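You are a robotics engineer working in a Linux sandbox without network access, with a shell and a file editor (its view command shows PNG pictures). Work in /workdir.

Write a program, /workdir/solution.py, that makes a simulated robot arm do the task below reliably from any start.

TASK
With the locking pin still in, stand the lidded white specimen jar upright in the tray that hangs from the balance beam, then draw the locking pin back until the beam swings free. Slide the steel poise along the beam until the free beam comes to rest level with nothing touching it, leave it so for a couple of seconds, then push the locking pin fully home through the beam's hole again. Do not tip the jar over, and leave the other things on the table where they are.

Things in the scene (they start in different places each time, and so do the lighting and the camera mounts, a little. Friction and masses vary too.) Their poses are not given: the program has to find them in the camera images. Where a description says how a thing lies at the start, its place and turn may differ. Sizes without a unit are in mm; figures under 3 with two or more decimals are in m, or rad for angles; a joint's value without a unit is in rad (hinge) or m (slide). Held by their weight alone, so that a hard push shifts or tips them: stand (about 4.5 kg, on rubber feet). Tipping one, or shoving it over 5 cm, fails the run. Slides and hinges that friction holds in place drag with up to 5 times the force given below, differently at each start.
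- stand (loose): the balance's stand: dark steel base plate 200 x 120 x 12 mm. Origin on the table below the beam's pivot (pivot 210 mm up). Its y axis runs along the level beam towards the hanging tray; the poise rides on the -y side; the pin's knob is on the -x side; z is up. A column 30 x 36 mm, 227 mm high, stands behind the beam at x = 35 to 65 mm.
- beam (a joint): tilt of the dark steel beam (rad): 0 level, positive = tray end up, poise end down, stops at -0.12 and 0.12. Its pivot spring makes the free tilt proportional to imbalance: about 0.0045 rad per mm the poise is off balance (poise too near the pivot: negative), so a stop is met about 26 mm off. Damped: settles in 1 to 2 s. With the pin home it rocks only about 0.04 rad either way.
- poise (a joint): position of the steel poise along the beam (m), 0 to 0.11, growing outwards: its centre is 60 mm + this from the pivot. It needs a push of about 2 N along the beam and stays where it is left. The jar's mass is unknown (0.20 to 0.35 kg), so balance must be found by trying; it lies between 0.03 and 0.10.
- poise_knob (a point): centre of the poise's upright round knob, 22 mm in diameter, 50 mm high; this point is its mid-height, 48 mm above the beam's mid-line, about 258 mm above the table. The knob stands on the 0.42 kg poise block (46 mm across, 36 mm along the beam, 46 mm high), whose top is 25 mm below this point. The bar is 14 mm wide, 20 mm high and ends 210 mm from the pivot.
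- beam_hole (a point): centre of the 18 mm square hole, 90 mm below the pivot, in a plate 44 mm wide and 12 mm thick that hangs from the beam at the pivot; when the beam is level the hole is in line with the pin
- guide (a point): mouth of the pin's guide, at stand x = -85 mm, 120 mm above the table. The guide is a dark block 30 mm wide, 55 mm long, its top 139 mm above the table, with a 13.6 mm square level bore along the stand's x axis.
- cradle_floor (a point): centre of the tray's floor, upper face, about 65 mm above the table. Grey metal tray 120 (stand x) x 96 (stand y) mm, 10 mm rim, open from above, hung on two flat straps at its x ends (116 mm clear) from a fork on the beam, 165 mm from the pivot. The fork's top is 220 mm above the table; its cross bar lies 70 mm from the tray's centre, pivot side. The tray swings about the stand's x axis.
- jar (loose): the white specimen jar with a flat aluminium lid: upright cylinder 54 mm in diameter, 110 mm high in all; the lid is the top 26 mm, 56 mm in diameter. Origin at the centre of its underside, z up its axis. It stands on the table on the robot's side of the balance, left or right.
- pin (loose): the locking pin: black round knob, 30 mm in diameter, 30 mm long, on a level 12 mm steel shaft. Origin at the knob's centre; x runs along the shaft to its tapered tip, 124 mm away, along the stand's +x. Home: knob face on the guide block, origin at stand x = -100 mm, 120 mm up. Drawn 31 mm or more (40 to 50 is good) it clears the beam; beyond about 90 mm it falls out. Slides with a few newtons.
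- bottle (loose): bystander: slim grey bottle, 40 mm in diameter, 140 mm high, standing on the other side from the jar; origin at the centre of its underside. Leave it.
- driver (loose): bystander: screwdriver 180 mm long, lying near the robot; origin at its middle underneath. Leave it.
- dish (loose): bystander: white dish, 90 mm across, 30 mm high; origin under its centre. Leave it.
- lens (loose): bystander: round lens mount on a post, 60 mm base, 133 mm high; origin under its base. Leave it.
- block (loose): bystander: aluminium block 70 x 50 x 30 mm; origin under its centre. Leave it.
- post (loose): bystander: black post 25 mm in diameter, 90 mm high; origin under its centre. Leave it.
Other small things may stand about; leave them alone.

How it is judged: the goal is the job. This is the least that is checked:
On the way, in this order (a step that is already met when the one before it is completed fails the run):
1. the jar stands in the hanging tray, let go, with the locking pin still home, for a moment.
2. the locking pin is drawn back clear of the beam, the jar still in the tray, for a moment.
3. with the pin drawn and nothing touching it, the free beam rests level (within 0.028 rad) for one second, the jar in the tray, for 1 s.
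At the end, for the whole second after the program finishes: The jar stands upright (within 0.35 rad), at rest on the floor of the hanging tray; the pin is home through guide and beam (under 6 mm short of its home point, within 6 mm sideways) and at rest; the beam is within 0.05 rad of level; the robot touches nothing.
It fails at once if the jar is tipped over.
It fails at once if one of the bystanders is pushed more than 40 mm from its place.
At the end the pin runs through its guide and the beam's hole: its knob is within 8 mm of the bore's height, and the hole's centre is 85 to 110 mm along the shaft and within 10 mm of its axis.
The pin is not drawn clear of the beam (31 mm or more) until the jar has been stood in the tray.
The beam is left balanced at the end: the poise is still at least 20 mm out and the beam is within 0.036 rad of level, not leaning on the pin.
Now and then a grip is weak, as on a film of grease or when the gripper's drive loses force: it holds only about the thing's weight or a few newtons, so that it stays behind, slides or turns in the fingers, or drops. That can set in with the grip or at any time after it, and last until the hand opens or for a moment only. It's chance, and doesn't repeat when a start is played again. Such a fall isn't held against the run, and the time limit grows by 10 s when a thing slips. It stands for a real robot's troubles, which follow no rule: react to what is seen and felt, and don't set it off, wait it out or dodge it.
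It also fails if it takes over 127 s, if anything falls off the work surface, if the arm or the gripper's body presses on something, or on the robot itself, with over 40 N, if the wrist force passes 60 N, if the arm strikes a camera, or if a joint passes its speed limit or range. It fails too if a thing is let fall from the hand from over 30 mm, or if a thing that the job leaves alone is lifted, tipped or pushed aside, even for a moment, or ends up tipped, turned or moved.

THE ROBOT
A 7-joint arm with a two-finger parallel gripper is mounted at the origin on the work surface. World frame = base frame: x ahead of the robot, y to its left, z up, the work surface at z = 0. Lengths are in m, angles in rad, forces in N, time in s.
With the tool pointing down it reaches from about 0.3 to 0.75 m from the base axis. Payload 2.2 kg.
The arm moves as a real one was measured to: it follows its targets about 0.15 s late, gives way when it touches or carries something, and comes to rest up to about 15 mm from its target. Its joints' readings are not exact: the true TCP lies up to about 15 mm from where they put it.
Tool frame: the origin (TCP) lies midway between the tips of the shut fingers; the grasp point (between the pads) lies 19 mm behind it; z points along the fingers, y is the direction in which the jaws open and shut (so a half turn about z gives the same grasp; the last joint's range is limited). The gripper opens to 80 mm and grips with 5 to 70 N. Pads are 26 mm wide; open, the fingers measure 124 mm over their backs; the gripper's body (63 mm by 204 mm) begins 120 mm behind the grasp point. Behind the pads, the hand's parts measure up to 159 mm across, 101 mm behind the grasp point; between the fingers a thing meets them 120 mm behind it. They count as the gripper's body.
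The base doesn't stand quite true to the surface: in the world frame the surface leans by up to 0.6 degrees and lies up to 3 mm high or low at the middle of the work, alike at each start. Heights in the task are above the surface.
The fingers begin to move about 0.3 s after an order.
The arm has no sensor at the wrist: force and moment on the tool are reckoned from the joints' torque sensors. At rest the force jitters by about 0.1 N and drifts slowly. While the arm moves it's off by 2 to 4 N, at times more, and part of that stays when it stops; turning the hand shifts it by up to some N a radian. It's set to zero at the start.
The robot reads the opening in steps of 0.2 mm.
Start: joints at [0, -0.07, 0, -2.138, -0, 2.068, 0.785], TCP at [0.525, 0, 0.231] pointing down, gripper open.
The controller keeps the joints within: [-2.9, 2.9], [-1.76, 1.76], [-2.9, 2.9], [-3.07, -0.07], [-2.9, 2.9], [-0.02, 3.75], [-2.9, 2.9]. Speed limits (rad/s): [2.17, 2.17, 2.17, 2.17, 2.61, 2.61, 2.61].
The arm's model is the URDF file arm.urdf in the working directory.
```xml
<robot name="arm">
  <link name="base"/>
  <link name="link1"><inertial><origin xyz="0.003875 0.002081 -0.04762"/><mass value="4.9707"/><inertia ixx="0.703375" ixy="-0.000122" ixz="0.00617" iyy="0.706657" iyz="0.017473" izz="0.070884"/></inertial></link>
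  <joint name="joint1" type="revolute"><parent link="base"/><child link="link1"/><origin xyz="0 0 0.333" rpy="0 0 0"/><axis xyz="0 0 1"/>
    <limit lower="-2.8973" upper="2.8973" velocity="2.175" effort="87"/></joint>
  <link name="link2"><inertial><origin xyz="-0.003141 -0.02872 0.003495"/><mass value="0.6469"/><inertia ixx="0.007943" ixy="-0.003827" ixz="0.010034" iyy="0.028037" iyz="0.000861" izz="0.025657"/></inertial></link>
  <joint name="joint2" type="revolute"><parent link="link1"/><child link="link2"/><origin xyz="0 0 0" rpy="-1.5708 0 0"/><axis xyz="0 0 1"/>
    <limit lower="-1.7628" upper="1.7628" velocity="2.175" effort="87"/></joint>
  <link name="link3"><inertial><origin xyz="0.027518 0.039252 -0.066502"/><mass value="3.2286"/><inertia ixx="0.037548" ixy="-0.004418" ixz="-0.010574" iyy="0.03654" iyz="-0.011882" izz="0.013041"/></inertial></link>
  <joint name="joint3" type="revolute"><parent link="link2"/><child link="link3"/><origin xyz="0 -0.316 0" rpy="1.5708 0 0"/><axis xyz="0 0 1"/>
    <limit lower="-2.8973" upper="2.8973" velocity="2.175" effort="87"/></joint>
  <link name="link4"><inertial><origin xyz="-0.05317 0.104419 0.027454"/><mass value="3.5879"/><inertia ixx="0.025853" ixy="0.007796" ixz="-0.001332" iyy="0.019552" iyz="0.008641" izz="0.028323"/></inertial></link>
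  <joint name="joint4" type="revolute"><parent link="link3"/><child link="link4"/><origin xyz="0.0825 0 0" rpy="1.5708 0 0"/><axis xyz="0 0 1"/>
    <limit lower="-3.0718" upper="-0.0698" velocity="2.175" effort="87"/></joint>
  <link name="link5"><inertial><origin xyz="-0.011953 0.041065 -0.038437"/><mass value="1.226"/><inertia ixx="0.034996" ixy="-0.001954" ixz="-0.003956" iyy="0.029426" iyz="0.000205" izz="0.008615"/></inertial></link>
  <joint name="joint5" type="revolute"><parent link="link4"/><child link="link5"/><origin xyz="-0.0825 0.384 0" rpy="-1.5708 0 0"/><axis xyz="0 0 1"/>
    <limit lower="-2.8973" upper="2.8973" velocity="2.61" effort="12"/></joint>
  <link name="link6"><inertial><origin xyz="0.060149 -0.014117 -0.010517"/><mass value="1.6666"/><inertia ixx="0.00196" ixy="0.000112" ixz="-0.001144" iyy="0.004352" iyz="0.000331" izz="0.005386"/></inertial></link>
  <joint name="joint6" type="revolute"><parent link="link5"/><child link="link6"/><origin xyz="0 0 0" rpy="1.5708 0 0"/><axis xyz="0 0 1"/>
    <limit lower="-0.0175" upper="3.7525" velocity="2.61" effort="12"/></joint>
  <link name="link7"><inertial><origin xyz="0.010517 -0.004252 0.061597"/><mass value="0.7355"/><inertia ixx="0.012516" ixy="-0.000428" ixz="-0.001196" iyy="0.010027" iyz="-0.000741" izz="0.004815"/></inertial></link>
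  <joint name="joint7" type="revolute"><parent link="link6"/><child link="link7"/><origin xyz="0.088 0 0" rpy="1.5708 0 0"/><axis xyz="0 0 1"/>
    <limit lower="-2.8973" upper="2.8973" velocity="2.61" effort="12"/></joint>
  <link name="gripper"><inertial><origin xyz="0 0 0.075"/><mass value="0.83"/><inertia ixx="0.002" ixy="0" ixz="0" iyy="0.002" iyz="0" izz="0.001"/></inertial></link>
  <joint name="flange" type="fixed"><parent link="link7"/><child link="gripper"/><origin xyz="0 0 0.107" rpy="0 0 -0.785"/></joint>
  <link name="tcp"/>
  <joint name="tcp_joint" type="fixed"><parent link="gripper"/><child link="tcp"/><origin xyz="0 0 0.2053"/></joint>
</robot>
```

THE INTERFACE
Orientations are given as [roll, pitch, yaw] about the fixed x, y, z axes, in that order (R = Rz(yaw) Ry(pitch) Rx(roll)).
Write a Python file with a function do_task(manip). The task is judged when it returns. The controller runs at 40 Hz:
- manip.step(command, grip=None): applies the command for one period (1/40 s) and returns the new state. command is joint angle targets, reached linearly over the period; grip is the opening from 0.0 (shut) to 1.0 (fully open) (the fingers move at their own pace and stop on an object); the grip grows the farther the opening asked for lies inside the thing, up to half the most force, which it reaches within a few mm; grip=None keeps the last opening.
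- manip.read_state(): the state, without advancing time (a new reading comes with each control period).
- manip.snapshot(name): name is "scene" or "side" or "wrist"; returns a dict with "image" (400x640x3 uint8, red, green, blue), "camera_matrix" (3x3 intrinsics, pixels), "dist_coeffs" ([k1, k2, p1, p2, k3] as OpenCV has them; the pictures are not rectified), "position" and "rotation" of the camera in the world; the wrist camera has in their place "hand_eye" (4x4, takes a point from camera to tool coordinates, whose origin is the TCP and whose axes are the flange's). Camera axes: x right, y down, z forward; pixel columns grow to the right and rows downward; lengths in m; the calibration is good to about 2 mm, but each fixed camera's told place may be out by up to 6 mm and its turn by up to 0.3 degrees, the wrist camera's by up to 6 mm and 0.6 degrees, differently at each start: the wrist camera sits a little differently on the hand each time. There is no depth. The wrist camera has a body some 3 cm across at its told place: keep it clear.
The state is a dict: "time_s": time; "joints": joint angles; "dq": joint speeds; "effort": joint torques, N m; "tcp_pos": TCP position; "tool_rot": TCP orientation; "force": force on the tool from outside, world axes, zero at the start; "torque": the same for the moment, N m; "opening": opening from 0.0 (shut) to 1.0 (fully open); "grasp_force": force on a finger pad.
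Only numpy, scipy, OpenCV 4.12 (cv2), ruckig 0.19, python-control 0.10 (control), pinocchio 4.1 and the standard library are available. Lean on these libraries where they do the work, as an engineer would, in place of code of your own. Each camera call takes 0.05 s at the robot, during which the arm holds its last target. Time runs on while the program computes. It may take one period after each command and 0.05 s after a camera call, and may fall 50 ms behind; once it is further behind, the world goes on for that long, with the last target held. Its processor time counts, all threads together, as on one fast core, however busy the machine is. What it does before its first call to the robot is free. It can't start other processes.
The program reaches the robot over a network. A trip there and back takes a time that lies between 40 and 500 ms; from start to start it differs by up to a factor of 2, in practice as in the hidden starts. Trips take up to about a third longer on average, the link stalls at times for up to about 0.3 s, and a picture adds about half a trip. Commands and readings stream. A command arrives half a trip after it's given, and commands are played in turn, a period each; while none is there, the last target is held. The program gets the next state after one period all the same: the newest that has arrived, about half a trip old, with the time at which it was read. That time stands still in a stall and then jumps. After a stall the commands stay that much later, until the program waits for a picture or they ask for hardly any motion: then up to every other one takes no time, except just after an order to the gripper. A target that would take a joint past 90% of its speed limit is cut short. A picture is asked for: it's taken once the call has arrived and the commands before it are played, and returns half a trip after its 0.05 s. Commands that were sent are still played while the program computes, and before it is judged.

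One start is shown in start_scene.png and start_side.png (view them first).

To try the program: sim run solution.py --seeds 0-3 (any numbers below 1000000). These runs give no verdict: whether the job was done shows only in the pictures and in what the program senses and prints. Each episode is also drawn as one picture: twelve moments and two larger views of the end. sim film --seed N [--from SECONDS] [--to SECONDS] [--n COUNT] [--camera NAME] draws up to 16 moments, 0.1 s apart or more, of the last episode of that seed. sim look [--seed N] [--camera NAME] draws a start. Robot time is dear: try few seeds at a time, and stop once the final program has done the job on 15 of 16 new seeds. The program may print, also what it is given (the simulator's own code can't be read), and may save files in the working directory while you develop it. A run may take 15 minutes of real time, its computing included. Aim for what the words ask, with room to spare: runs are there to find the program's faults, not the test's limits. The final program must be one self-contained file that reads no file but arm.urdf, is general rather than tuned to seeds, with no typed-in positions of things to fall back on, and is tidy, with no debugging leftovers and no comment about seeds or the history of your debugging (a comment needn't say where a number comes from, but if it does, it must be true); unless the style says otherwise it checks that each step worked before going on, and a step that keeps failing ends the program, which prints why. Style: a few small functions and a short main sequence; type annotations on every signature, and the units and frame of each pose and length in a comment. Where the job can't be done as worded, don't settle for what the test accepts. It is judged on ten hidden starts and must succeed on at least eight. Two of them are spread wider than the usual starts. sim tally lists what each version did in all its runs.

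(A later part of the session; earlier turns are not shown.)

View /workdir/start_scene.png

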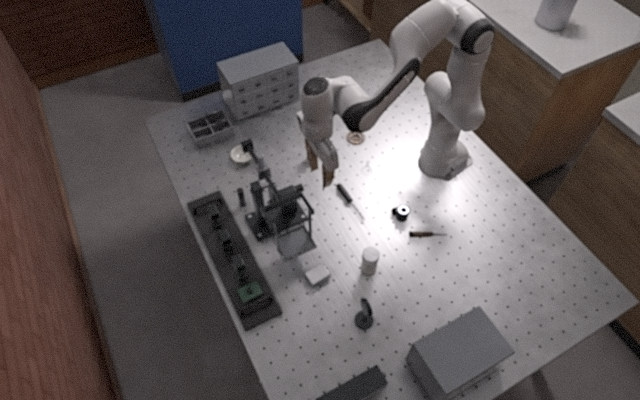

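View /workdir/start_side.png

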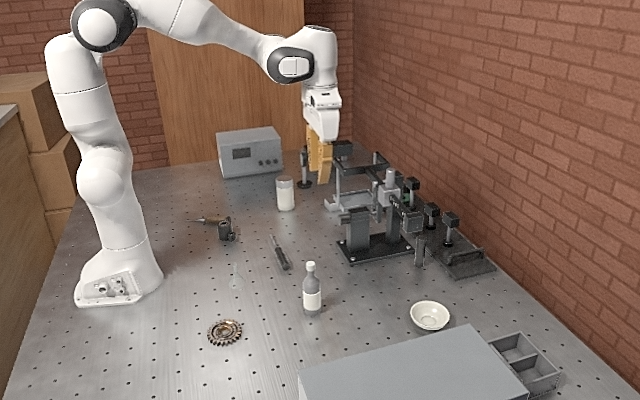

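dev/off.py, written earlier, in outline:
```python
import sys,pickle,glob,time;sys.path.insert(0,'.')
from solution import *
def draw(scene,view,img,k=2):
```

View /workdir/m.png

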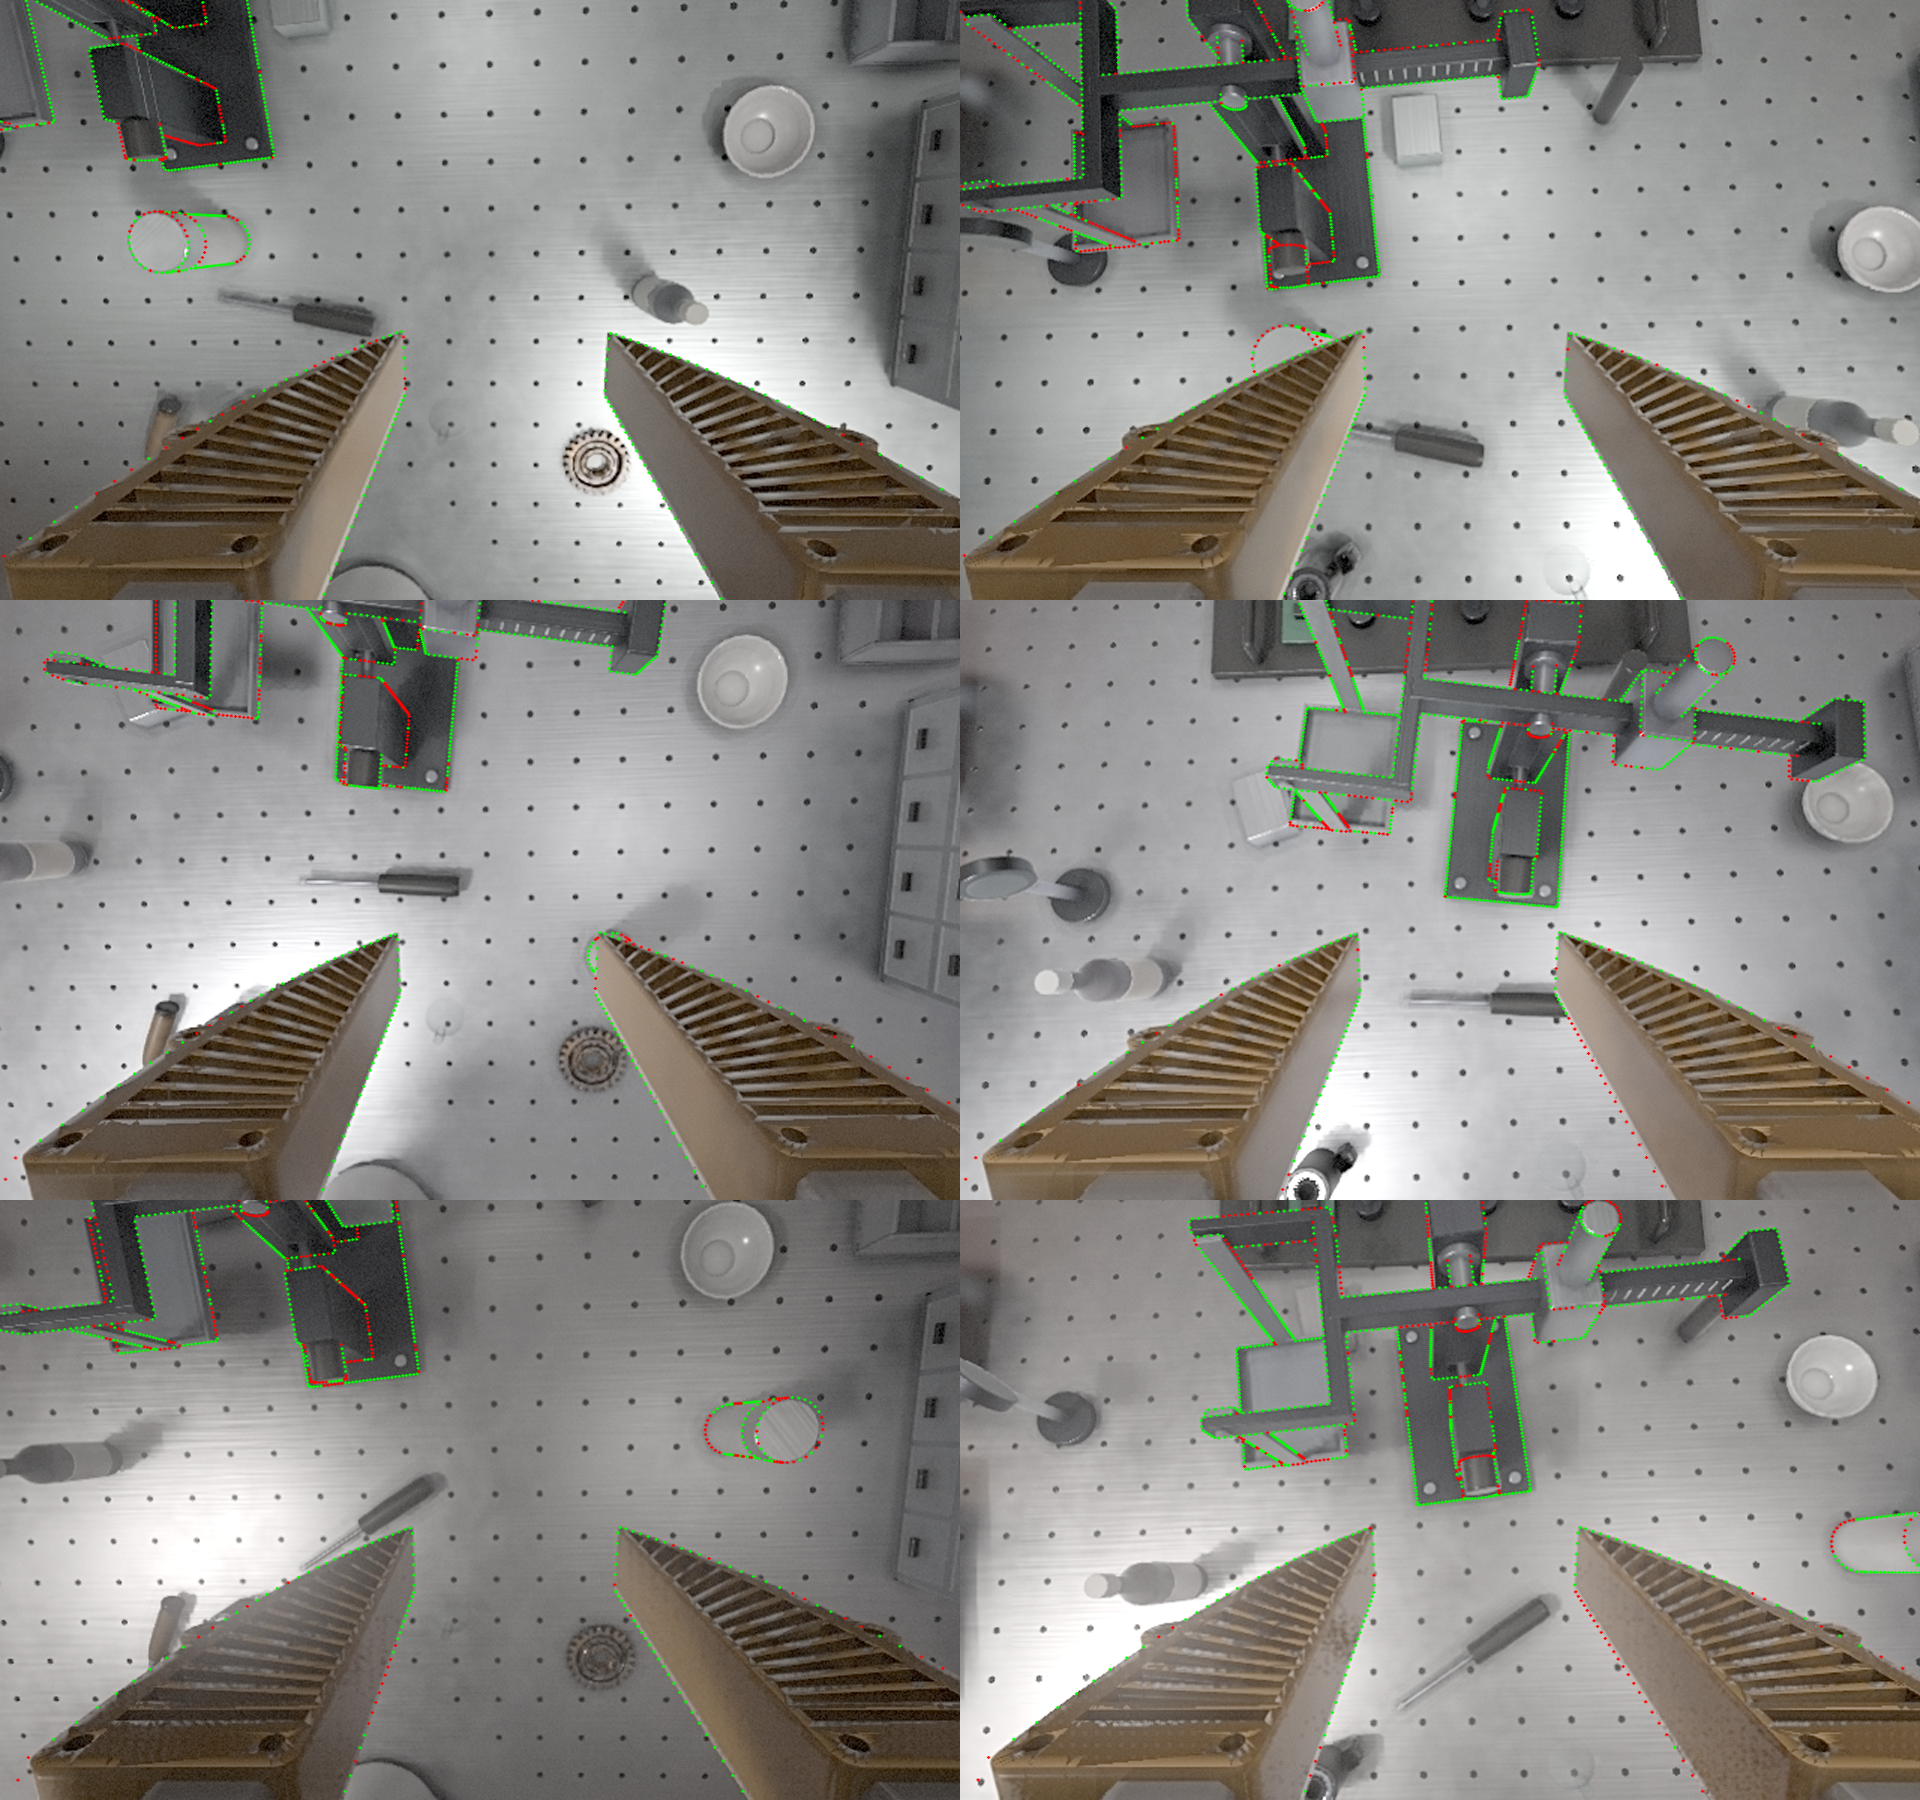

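```bash
cd /workdir; cat > dev/tail.py <<'E'
# --------------------------------------------------------------------------------------- the arm

# The arm's controller as a spring and damper per joint and at the flange, fitted to logged moves.
JOINT_STIFFNESS = np.diag([40.0, 30, 50, 25, 35, 25, 10])  # N m / rad
HAND_STIFFNESS = np.diag([750.0] * 3 + [15.0] * 3)  # N / m, N m / rad
JOINT_DAMPING = np.diag([5.0, 6, 4, 5, 3, 2, 1.2])  # N m s / rad
HAND_DAMPING = np.diag([40.0] * 3 + [2.0] * 3)  # N s / m, N m s / rad
JOINT_FRICTION = np.array([0.8, 1.4, 0.65, 0.8, 1.0, 0.9, 0.35])  # N m
HAND_SAG = np.array([0.0, 0.0, 2.2])  # N, world: weight that the controller does not carry
BREAKAWAY = 0.0008  # rad of travel in which a joint's friction builds up
MAX_PUSH = 16.0  # N


class Arm:
    """Moves the hand in the stand's frame, by the scene's current calibration."""

    def __init__(self, manip: Any, scene: Scene) -> None:
        self.manip, self.scene = manip, scene
        self.reading: Reading = manip.read_state()
        self.joints = np.array(self.reading["joints"])  # the readings aimed at, rad
        self.drag = np.zeros(7)  # signed share of each joint's friction that is fed forward
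        self.push = np.zeros(3)  # N, stand frame: force that the hand is to exert
        self.applied = np.zeros(3)  # N, stand frame: follows `push` smoothly
        self.opening = FULL_OPENING  # m, as ordered

    def stand(self) -> Array:
        """The stand's 4x4 pose in the world (m); the identity until it is found."""
        return transform(self.scene.x[STAND][:3], self.scene.x[STAND][3:])

    def pose(self, joints: Optional[Array] = None) -> Array:
        """The hand pose now, or at the given joint readings."""
        joints = self.reading["joints"] if joints is None else joints
        return pose_of(np.linalg.solve(self.stand(), forward(joints + self.scene.x[OFFSETS]) @ DOWN))

    def gap(self) -> float:
        """Measured distance between the pads (m)."""
        return self.reading["opening"] * FULL_OPENING

    def stiffness(self) -> Array:
        """The arm's 7x7 stiffness (N m / rad)."""
        flange = jacobian(self.joints, FLANGE)
        return JOINT_STIFFNESS + flange.T @ HAND_STIFFNESS @ flange

    def send(self, speeds: Array = np.zeros(7), accelerations: Array = np.zeros(7)) -> None:
        """Command one period, leading the aim by as much as the arm would fall behind."""
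        self.applied += np.clip(self.push - self.applied, -0.8, 0.8)
        flange = jacobian(self.joints, FLANGE)
        torques = (JOINT_FRICTION * self.drag + (JOINT_DAMPING + flange.T @ HAND_DAMPING @ flange) @ speeds
                   + pino.crba(ROBOT, ROBOT_DATA, self.joints) @ accelerations
                   + jacobian(self.joints, TCP)[:3].T @ (self.stand()[:3, :3] @ self.applied + HAND_SAG))
        self.reading = self.manip.step(self.joints + np.linalg.solve(self.stiffness(), torques),
                                       self.opening / FULL_OPENING)

    def hold(self, seconds: float) -> None:
        """Stay in place."""
        for _ in range(round(seconds / PERIOD)):
            self.send()

    def move(self, *poses: Numbers, speed: float = 0.35, push: Numbers = (0.0, 0.0, 0.0)) -> None:
        """Go through hand poses at up to `speed` (m/s), exerting `push` (N, stand frame)."""
        offsets, stand, path = self.scene.x[OFFSETS], self.stand(), [self.joints] * 2
        for pose in blended_path([self.pose(self.joints), *map(np.array, poses)], speed):
            path.append(inverse(stand @ transform(pose[:3], pose[3:]) @ DOWN, path[-1] + offsets) - offsets)
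        path += [path[-1]] * 2
        speeds, self.push = np.gradient(path, PERIOD, axis=0), np.array(push, float)
        for self.joints, rates, accelerations in zip(path, speeds, np.gradient(speeds, PERIOD, axis=0)):
            self.drag = np.clip(self.drag + np.clip(rates * PERIOD / BREAKAWAY, -0.5, 0.5), -1, 1)
            self.send(rates, accelerations)

    def look(self) -> View:
        """Come to rest and take a wrist picture; by then every command has been played."""
        self.hold(0.1)
        shot = self.manip.snapshot("wrist")
        self.reading = self.manip.read_state()
        return View(shot, self.reading)

    def settle(self, tolerance: Numbers, tries: int = 3) -> bool:
        """Push harder until the TCP is within `tolerance` (m, per stand axis) of where it was sent."""
        for tries_left in range(tries, -1, -1):
            self.look()
            error = (self.pose(self.joints) - self.pose())[:3]
            if np.all(np.abs(error) < tolerance):
                return True
            if tries_left:
                tcp = self.stand()[:3, :3].T @ jacobian(self.joints, TCP)[:3]
                yielding = np.linalg.solve(self.stiffness(), tcp.T)
                force = np.linalg.solve(tcp @ yielding, error)
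                self.drag = np.clip(self.drag + yielding @ force / BREAKAWAY, -1, 1)
                self.push = self.push + force
                self.push *= MAX_PUSH / max(np.linalg.norm(self.push), MAX_PUSH)
                self.hold(0.35)
        return False

    def grip(self, width: float) -> None:
        """Close the fingers on a thing `width` (m) across."""
        travel, self.opening = self.gap() - width, width - 0.012
        self.hold(0.45 + travel / 0.09)
        self.look()
        if abs(self.gap() - width) > 0.005:
            raise Failure(f"the fingers closed to {self.gap() / MM:.0f} mm, not {width / MM:.0f} mm")

    def release(self, opening: float) -> None:
        """Stop pushing and open the fingers to `opening` (m)."""
        self.push, self.opening = np.zeros(3), opening
        self.hold(0.45 + (opening - self.gap()) / 0.09)


# -------------------------------------------------------------------------------------- the task

FIRST_VIEW = (0.47, 0.0, 0.42, 0.0, -0.38, 0.0)  # hand pose in the world: sees the table ahead
TABLE_VIEWS = ((0.37, 0.10, 0.38, 0.0, -0.15, 0.0), (0.37, -0.10, 0.38, 0.0, -0.15, 0.0))  # likewise
OVERVIEW = (-0.065, -0.005, 0.335, 0.0, -0.3, 0.0)  # hand pose: sees the whole balance
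CLEAR_HEIGHT = 0.345  # m: TCP height at which the hand, or the jar in it, passes over the fork
JAR_GRIP = 0.076  # m from the jar's underside up to the TCP
JAR_WEIGHT = (0.0, 0.0, 2.7)  # N, stand frame: carries a middling jar
TRAY_YAW = 0.7  # rad: the fingers' thick roots fit in the fork only across its corners
PIN_GRIP = np.array([-0.005, 0.0, -0.014])  # m, stand axes: TCP from the knob's centre, clear of the guide
PIN_DRAW = 0.046  # m
POISE_GRIP = 0.035  # m from the beam's mid-line up to the TCP
LEVEL = 0.012  # rad: tilt that counts as level


def hand(position: Numbers, yaw: float = 0.0) -> Array:
    """Hand pose with the fingers straight down and the TCP at `position` (m, stand frame)."""
    return np.array([*position, 0.0, 0.0, yaw])


def raised(pose: Numbers, height: float) -> Array:
    """A hand pose moved to another height (m above the table)."""
    return np.array([*pose[:2], height, *pose[3:]])


def attempt(step: Callable[[Arm, Scene], None], arm: Arm, scene: Scene, tries: int = 3) -> None:
    """Run a step until it works."""
    for tries_left in range(tries - 1, -1, -1):
        try:
            return step(arm, scene)
        except Failure as failure:
            print(f"{arm.reading['time_s']:.1f} s: {step.__name__} failed: {failure}")
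            if not tries_left:
                raise Failure(f"{step.__name__} failed {tries} times") from failure


def survey(arm: Arm, scene: Scene) -> None:
    """Rise from the start, calibrate the camera and find the balance."""
    scene.assume(STAND, 0.0, 0.0)
    arm.move(raised(arm.pose(), CLEAR_HEIGHT), FIRST_VIEW)
    view = arm.look()
    find_fingers(scene, view)
    find_balance(scene, view)
    find_moving_parts(scene, view)
    scene.fit(view, [Part.POISE])


def inspect(arm: Arm, scene: Scene) -> View:
    """Rise to the overview, if not there yet, and measure the beam, the poise and the pin."""
    here = arm.pose(arm.joints)
    if np.abs(here - OVERVIEW).max() > 0.02:
        arm.move(raised(here, max(here[2], 0.31)), OVERVIEW)
        scene.allow_for_nudge()
    arm.opening = FULL_OPENING
    view = arm.look()
    find_moving_parts(scene, view)
    find_pin(scene, view)
    shares = scene.fit(view, RIGID_PARTS, (6, 4, 3, 2, 1.5))
    print(f"{arm.reading['time_s']:.1f} inspect", shares.round(2), scene.x[TILT:].round(4))
    if shares[[Part.STAND, Part.BEAM, Part.POISE]].min() < 0.25:
        raise Failure("cannot make out the balance")
    return view


def jar_in_tray(scene: Scene, view: View) -> bool:
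    """Whether the picture shows the jar standing upright on the tray's floor."""
    steps = np.arange(-32, 32.1, 1.5) * MM
    scene.jar_on, scene.x[JAR] = "tray", (0, 0, -TRAY_DROP, 0, 0, 0)
    shift = scene.best_shift(view, Part.JAR, box(steps, steps, [0.0]))
    scene.assume(JAR, scene.x[JAR] + (*shift, 0, 0, 0), (3 * MM, 3 * MM, MM, 0.02, 0.01, 0))
    share = scene.fit(view, [Part.JAR], (3, 2, 1.5))[Part.JAR]
    print("jar in tray", share, scene.x[JAR].round(4))
    return share > 0.45


def hover_over_jar(arm: Arm, scene: Scene) -> Array:
    """Find the jar on the table and confirm it from close by; returns its base (m, stand frame)."""
    views = []
    for pose in TABLE_VIEWS:
        arm.move(pose_of(np.linalg.solve(arm.stand(), transform(pose[:3], pose[3:]))))
        views.append(arm.look())
        scene.fit(views[-1], RIGID_PARTS + FINGERS)
    for place in jar_candidates(scene, views)[:3]:
        above = hand(place + (-0.025, 0, 0.19))
        arm.move(raised(arm.pose(arm.joints), CLEAR_HEIGHT), raised(above, CLEAR_HEIGHT - 0.03), above)
        scene.assume(JAR, (*place, 0, 0, 0), (4 * MM, 4 * MM, 0, 0, 0, 0))
        shares = [scene.fit(view, [Part.JAR], (4, 3, 2, 1.5))[Part.JAR] for view in (*views, arm.look())]
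        print(f"{arm.reading['time_s']:.1f} jar", np.round(shares, 2), place.round(4), scene.x[JAR].round(4))
        if shares[-1] > 0.3 and sum(sorted(shares)[1:]) > 1.0:
            return scene.x[JAR][:3].copy()
    raise Failure("cannot find the jar standing on the table")


def measure_held_jar(scene: Scene, view: View) -> float:
    """Fit the jar's pose in the hand; returns how far it has slid down (m)."""
    if view.opening < 0.050:
        raise Failure("the jar has slipped out of the fingers")
    scene.jar_on, scene.x[JAR] = "hand", (0, 0, -JAR_GRIP - 0.01, 0, 0, 0)
    shifts = box(np.arange(-10, 10.1, 1.0) * MM, [-MM, 0, MM], np.arange(-26, 18.1, 1.0) * MM)
    shift = scene.best_shift(view, Part.JAR, shifts)
    scene.assume(JAR, scene.x[JAR] + (*shift, 0, 0, 0), (3 * MM, MM, 3 * MM, 0.005, 0.05, 0))
    share = scene.fit(view, [Part.JAR], (6, 4, 3, 2))[Part.JAR]
    print("held", share, scene.x[JAR].round(4), view.opening)
    return -JAR_GRIP - scene.x[JAR][2]


def pick_jar(arm: Arm, scene: Scene) -> None:
    """Grip the jar by its lid and lift it just off the table."""
    grasp = hand(hover_over_jar(arm, scene) + (0, 0, JAR_GRIP))
    try:
        arm.move(raised(grasp, 0.14), grasp, speed=0.15)
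        arm.settle([2.5 * MM] * 3)
        arm.grip(0.056)
        arm.move(raised(grasp, JAR_GRIP + 0.018), push=JAR_WEIGHT)
        slid = measure_held_jar(scene, arm.look())
        if slid > 0.007:
            arm.move(raised(grasp, JAR_GRIP + min(slid, 0.018) - 2 * MM))
            raise Failure("the jar slides in the fingers")
    except Failure:
        arm.release(FULL_OPENING)
        arm.move(raised(grasp, CLEAR_HEIGHT))
        raise


def pose_to_set_down(scene: Scene, clearance: float) -> Array:
    """Hand pose that holds the jar upright, `clearance` (m) over the middle of the loaded tray."""
    floor = apply(tray_frame(-TILT_LOCKED, 0.0), np.array([0, 0, clearance - TRAY_DROP]))
    return pose_of(transform(floor, (0, 0, TRAY_YAW)) @ np.linalg.inv(transform(scene.x[JAR][:3], scene.x[JAR][3:])))


def load_tray(arm: Arm, scene: Scene) -> None:
    """Stand the jar in the tray and let go of it."""
    pick_jar(arm, scene)
    here, over = raised(arm.pose(arm.joints), CLEAR_HEIGHT), pose_to_set_down(scene, 0.055)
    detour = [hand((-0.13, 0.06, CLEAR_HEIGHT), TRAY_YAW / 2)] if here[1] < 0 else []  # round the poise's knob
    arm.move(here, *detour, raised(over, CLEAR_HEIGHT), over, speed=0.3, push=JAR_WEIGHT)
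    view = arm.look()
    measure_held_jar(scene, view)
    print(scene.fit(view, RIGID_PARTS).round(2), arm.pose() - over)
    arm.move(pose_to_set_down(scene, 0.025), speed=0.1, push=JAR_WEIGHT)
    arm.settle([1.5 * MM, 1.5 * MM, 4 * MM])
    arm.move(pose_to_set_down(scene, -MM), speed=0.05, push=arm.push * (1, 1, 0))
    arm.release(0.064)
    if not jar_in_tray(scene, inspect(arm, scene)):
        raise Failure("the jar is not standing in the tray")


def draw_pin(arm: Arm, scene: Scene) -> None:
    """Pull the pin clear of the beam and leave it in its guide."""
    grasp, arm.opening = hand(PIN_HOME - (scene.x[DRAWN], 0, scene.x[DROOP]) + PIN_GRIP), 0.054
    try:
        arm.move(raised(grasp, 0.27), grasp, speed=0.25)
        arm.settle([2 * MM, 1.5 * MM, 3 * MM])
        arm.grip(0.030)
        arm.move(hand(PIN_HOME - (PIN_DRAW, 0, 0) + PIN_GRIP), speed=0.06, push=arm.push - (2, 0, 0))
        print("pin", arm.settle([4 * MM, 1.0, 1.0]), arm.push)
    finally:
        arm.release(0.054)
        inspect(arm, scene)
    if not 0.036 < scene.x[DRAWN] < 0.070:
        raise Failure(f"the pin is {scene.x[DRAWN] / MM:.0f} mm out")


def slide_poise(arm: Arm, scene: Scene, goal: float) -> None:
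    """Take the poise by its knob to `goal` (m along its travel), bringing the beam level on the way."""
    def on_knob(tilt: float, poise: float, height: float) -> Array:
        return pose_of(poise_frame(tilt, poise) @ transform((0, 0, height)))

    tilt, poise, arm.opening = scene.x[TILT], scene.x[POISE], 0.044
    try:
        arm.move(on_knob(tilt, poise, 0.105), on_knob(tilt, poise, POISE_GRIP), speed=0.25)
        arm.settle([2.5 * MM] * 3)
        arm.grip(0.022)
        arm.move(on_knob(0.0, goal, POISE_GRIP), speed=0.05, push=(0, -2 * np.sign(goal - poise), 0))
        print("poise", goal, arm.settle([1.0, 0.8 * MM, 1.0], tries=4), arm.push, arm.pose() - arm.pose(arm.joints))
    finally:
        arm.release(0.044)


def resting_tilt(arm: Arm, scene: Scene) -> float:
    """The free beam's tilt (rad) once it has stopped swinging."""
    inspect(arm, scene)
    for _ in range(8):
        before = scene.x[TILT]
        arm.hold(0.2)
        inspect(arm, scene)
        if abs(scene.x[TILT] - before) < 0.004:
            return scene.x[TILT]
    raise Failure("the beam does not come to rest")


def balance_beam(arm: Arm, scene: Scene) -> None:
    """Slide the poise until the free beam rests level, and leave it so for a couple of seconds."""
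    low, high, tilt = 0.030, 0.100, scene.x[TILT]  # the balance point lies between low and high (m)
    for _ in range(6):
        goal = scene.x[POISE] - tilt / TILT_PER_METRE
        if abs(tilt) > TILT_STOP - 0.01:  # on a stop, the tilt only bounds the balance point
            goal = (max(goal, low) + high) / 2 if tilt < 0 else (low + min(goal, high)) / 2
        if abs(tilt) > LEVEL:
            slide_poise(arm, scene, float(np.clip(goal, 0.022, 0.108)))
            tilt = resting_tilt(arm, scene)
        if abs(tilt) <= LEVEL:
            arm.hold(1.5)
            inspect(arm, scene)
            tilt = scene.x[TILT]
            if abs(tilt) <= LEVEL + 0.003:
                return
    raise Failure(f"the beam still tilts by {tilt:.3f} rad")


def lock_beam(arm: Arm, scene: Scene) -> None:
    """Push the pin home with the side of the shut fingers."""
    touch = hand(PIN_HOME + (-0.028, 0, -0.016))  # half a knob and half a pad behind the knob's centre
    behind, arm.opening = touch - (scene.x[DRAWN] + 0.012, 0, 0, 0, 0, 0), 0.0
    arm.move(raised(behind, 0.27), behind, speed=0.25)
    arm.move(touch, speed=0.05)
    for force in (6.0, 12.0, 18.0):
        arm.push = np.array([force, 0.0, 0.0])
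        arm.hold(0.4)
        arm.look()
        print("lock", force, arm.pose() - touch, arm.reading["force"])
        if arm.pose()[0] > touch[0] - 2 * MM:
            break
    arm.push = np.zeros(3)
    arm.move(arm.pose() - (0.015, 0, 0, 0, 0, 0))
    arm.opening = FULL_OPENING
    view = inspect(arm, scene)
    if scene.x[DRAWN] > 3 * MM:
        raise Failure(f"the pin is still {scene.x[DRAWN] / MM:.0f} mm out")
    if abs(scene.x[TILT]) > 0.028 or not jar_in_tray(scene, view):
        raise Failure("the beam is not level with the jar in its tray")


def do_task(manip: Any) -> None:
    """Load the tray, free the beam, balance it and lock it again."""
    cv2.setNumThreads(1)
    scene = Scene()
    arm = Arm(manip, scene)
    try:
        for step in (survey, load_tray, draw_pin, balance_beam, lock_beam):
            attempt(step, arm, scene)
            print(f"{arm.reading['time_s']:.1f} s: {step.__name__} done")
        print(f"Done: poise at {scene.x[POISE] / MM:.1f} mm, beam at {scene.x[TILT]:.3f} rad.")
    except Failure as failure:
        print(f"Stopped: {failure}.")
E
sed -i 's/^BALANCE = .*/RIGID_PARTS = [Part.STAND, Part.BEAM, Part.POISE, Part.PIN]/' dev/body.py
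cat dev/head.py dev/body.py dev/tail.py > solution.py
cat > dev/wrap_tail.py <<'E'

import pickle, traceback
np.set_printoptions(precision=4,suppress=True,linewidth=170)
_do=do_task;_fit=Scene.fit;_FITS=[];_VI=View.__init__;_N=[0]
def _vi(s,a,b): _VI(s,a,b);s.id=_N[0];_N[0]+=1
View.__init__=_vi
def _f(s,view,parts,*a):
    r=_fit(s,view,parts,*a);_FITS.append((view.id,[int(p) for p in parts],s.x.copy(),s.jar_on,r));return r
Scene.fit=_f
class Rec:
    def __init__(s,m): s.m=m;s.log=[];s.shots=[]
    def step(s,q,g=None):
        st=s.m.step(q,g);s.log.append((np.array(q),st,g));return st
    def read_state(s): return s.m.read_state()
    def snapshot(s,n):
        d=s.m.snapshot(n);e=dict(d);e['name']=n;e['state']=s.m.read_state();e['k']=len(s.log);s.shots.append(e);return d
def do_task(m):
    m=Rec(m)
    try:_do(m)
    except Exception: print(traceback.format_exc())
    name=f"data/r_{int(m.shots[0]['image'].sum())%100000}.pkl";print(name)
    pickle.dump((m.log,m.shots,_FITS),open(name,'wb'))
E
cat > dev/go.sh <<'E'
cd /workdir; cat solution.py dev/wrap_tail.py > dev/logged.py; sim run dev/logged.py --seeds $1
E
time bash dev/go.sh 0
```

```text
seed 0: ran (66.53 s, 0.69 s of it while the program computed)
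  peaks (forces smoothed over 0.04 s; joint_speed as a share of its limit): {'wrist_N': 9.37, 'joint_speed': 0.55}
  printed:
    2.2 s: survey done
    [(13.2, array([-0.178,  0.277])), (11.8, array([-0.073, -0.233])), (8.2, array([-0.249, -0.296])), (6.8, array([-0.335,  0.296]))]
    9.2 jar [0.54 0.73 0.48] [-0.1775  0.2775  0.    ] [-0.1776  0.2794  0.      0.      0.      0.    ]
    held 0.8518518518518519 [ 0.0017  0.0002 -0.0767  0.0027 -0.0049  0.    ] 0.05290434782608695
    held 0.7530864197530864 [ 0.0022  0.0006 -0.0762  0.0042 -0.0037  0.    ] 0.05290434782608695
    [0.8 0.6 0.  0.  0.  0.  0.  0. ] [ 0.0011  0.0007 -0.0016 -0.0037 -0.0009 -0.0003]
    22.8 inspect [0.66 0.71 0.65 0.   0.   0.   0.   0.  ] [-0.0515  0.      0.0181  0.      0.    ]
    jar in tray 0.8 [-0.0004 -0.0004 -0.1451  0.0034  0.0007  0.    ]
    22.8 s: load_tray done
    pin True [-2.  0.  0.]
    31.6 inspect [0.7  0.69 0.72 0.   0.4  0.   0.   0.  ] [-0.1164  0.      0.0179  0.0523  0.0014]
    31.6 s: draw_pin done
    poise 0.07188364129684198 False [-1.8607 -6.1892  1.5378] [ 0.0007 -0.0009  0.0002 -0.0035 -0.0008 -0.0014]
    43.2 inspect [0.63 0.65 0.69 0.   0.33 0.   0.   0.  ] [-0.0664  0.      0.0729  0.0526  0.0014]
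    43.9 inspect [0.67 0.67 0.81 0.   0.5  0.   0.   0.  ] [-0.0649  0.      0.0727  0.0498  0.0016]
    poise 0.08716750219134303 False [-2.0151 -5.8155  1.8696] [ 0.0008 -0.0012  0.0002 -0.0046 -0.001  -0.0015]
    54.7 inspect [0.64 0.7  0.69 0.   0.35 0.   0.   0.  ] [0.011  0.     0.0884 0.0527 0.0014]
    55.4 inspect [0.68 0.67 0.67 0.   0.4  0.   0.   0.  ] [0.0103 0.     0.0882 0.0527 0.0014]
    57.4 inspect [0.69 0.72 0.68 0.   0.48 0.   0.   0.  ] [0.0101 0.     0.0882 0.0497 0.0015]
    57.4 s: balance_beam done
    lock 6.0 [ 0.002  -0.0002  0.0009 -0.0039 -0.0005  0.    ] [-7.2379  1.0125 -2.1123]
    65.0 inspect [0.68 0.7  0.63 0.   0.67 0.   0.   0.  ] [ 0.0089  0.      0.0881 -0.0004  0.0001]
    jar in tray 0.8068181818181818 [-0.0004 -0.0004 -0.1452  0.0061  0.0013  0.    ]
    65.0 s: lock_beam done
    Done: poise at 88.1 mm, beam at 0.009 rad.
    data/r_12534.pkl
seed 0 drawn, picture: /workdir/pics/film_5_0.png
1 run

real	3m58.762s
user	0m0.070s
sys	0m0.075s
```

View /workdir/pics/film_5_0.png

```bash
cd /workdir; cat > dev/show.py <<'E'
from off import *
log,sh,fits=pickle.load(open(sys.argv[1],'rb'));ids=[int(a) for a in sys.argv[2:]];last={f[0]:f for f in fits}
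print(sorted(last),[(i,round(s['state']['time_s'],1)) for i,s in enumerate(sh)])
ims=[]
for i in ids or sorted(last):
    sc=Scene();f=last[max(k for k in last if k<=i)];sc.x=f[2];sc.jar_on=f[3];im=draw(sc,View(sh[i],sh[i]['state']),sh[i]['image'],1.5 if ids else 1);cv2.putText(im,str(i),(5,25),0,.8,(255,255,0),2);ims.append(im)
n=2 if ids else 3;ims+=[ims[0]*0]*(-len(ims)%n)
cv2.imwrite('m.png',np.vstack([np.hstack(ims[i:i+n]) for i in range(0,len(ims),n)]))
E
python dev/show.py data/r_12534.pkl
```

View /workdir/m.png

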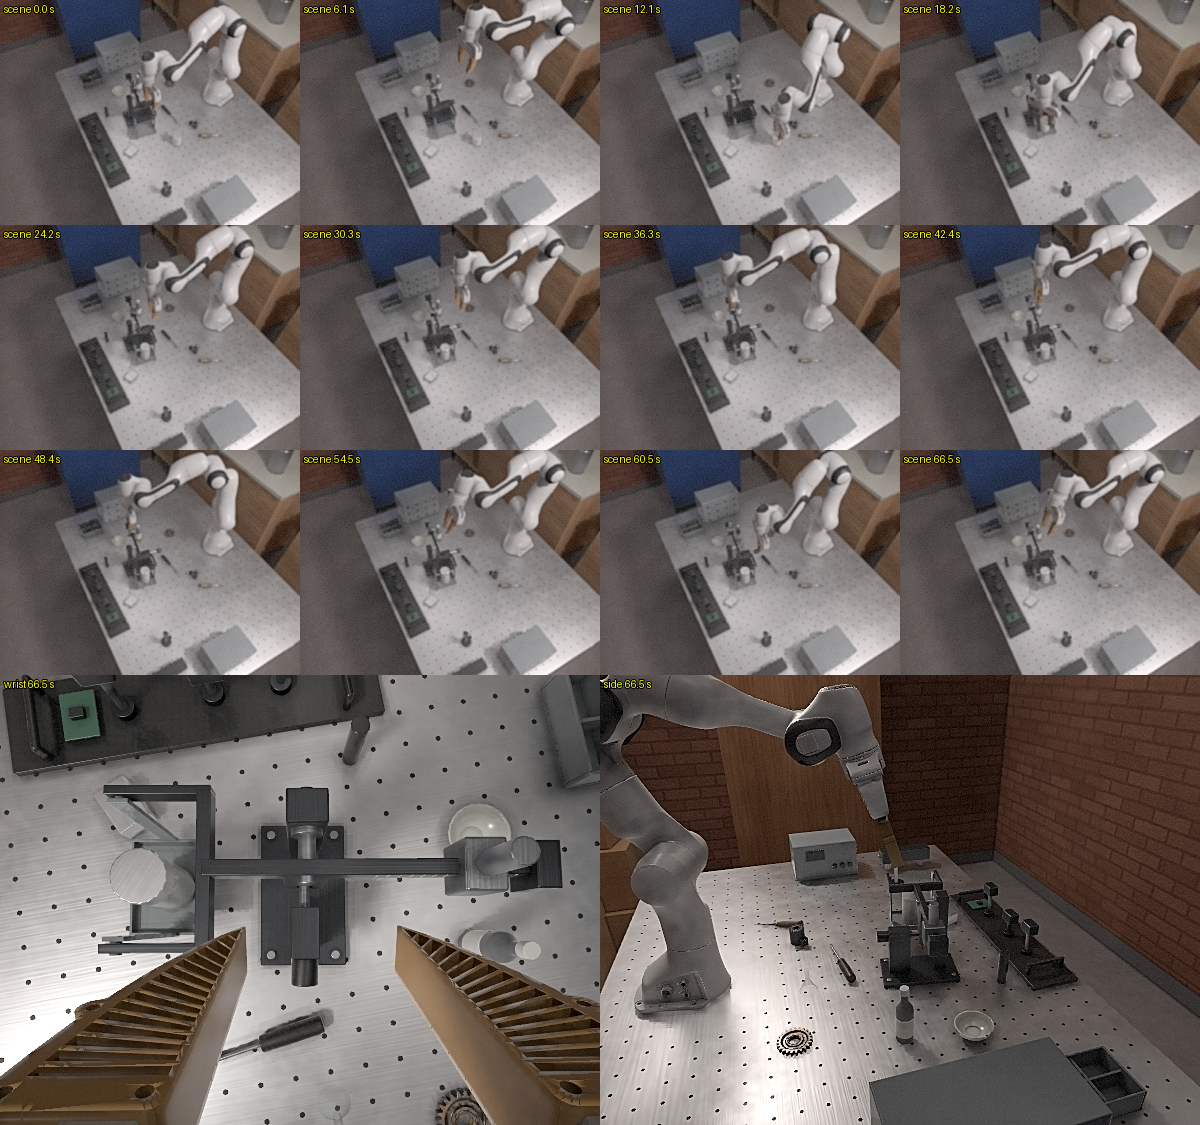

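```text
[0, 1, 2, 3, 6, 7, 9, 13, 21, 22, 30, 31, 32, 34] [(0, 2.2), (1, 4.0), (2, 5.8), (3, 9.2), (4, 11.1), (5, 12.3), (6, 13.4), (7, 17.3), (8, 18.5), (9, 22.8), (10, 25.3), (11, 26.5), (12, 28.3), (13, 31.6), (14, 33.7), (15, 34.9), (16, 36.9), (17, 37.8), (18, 38.6), (19, 39.5), (20, 40.3), (21, 43.2), (22, 43.9), (23, 46.0), (24, 47.2), (25, 48.4), (26, 49.2), (27, 50.1), (28, 51.0), (29, 51.8), (30, 54.7), (31, 55.4), (32, 57.4), (33, 61.9), (34, 65.0)]
```

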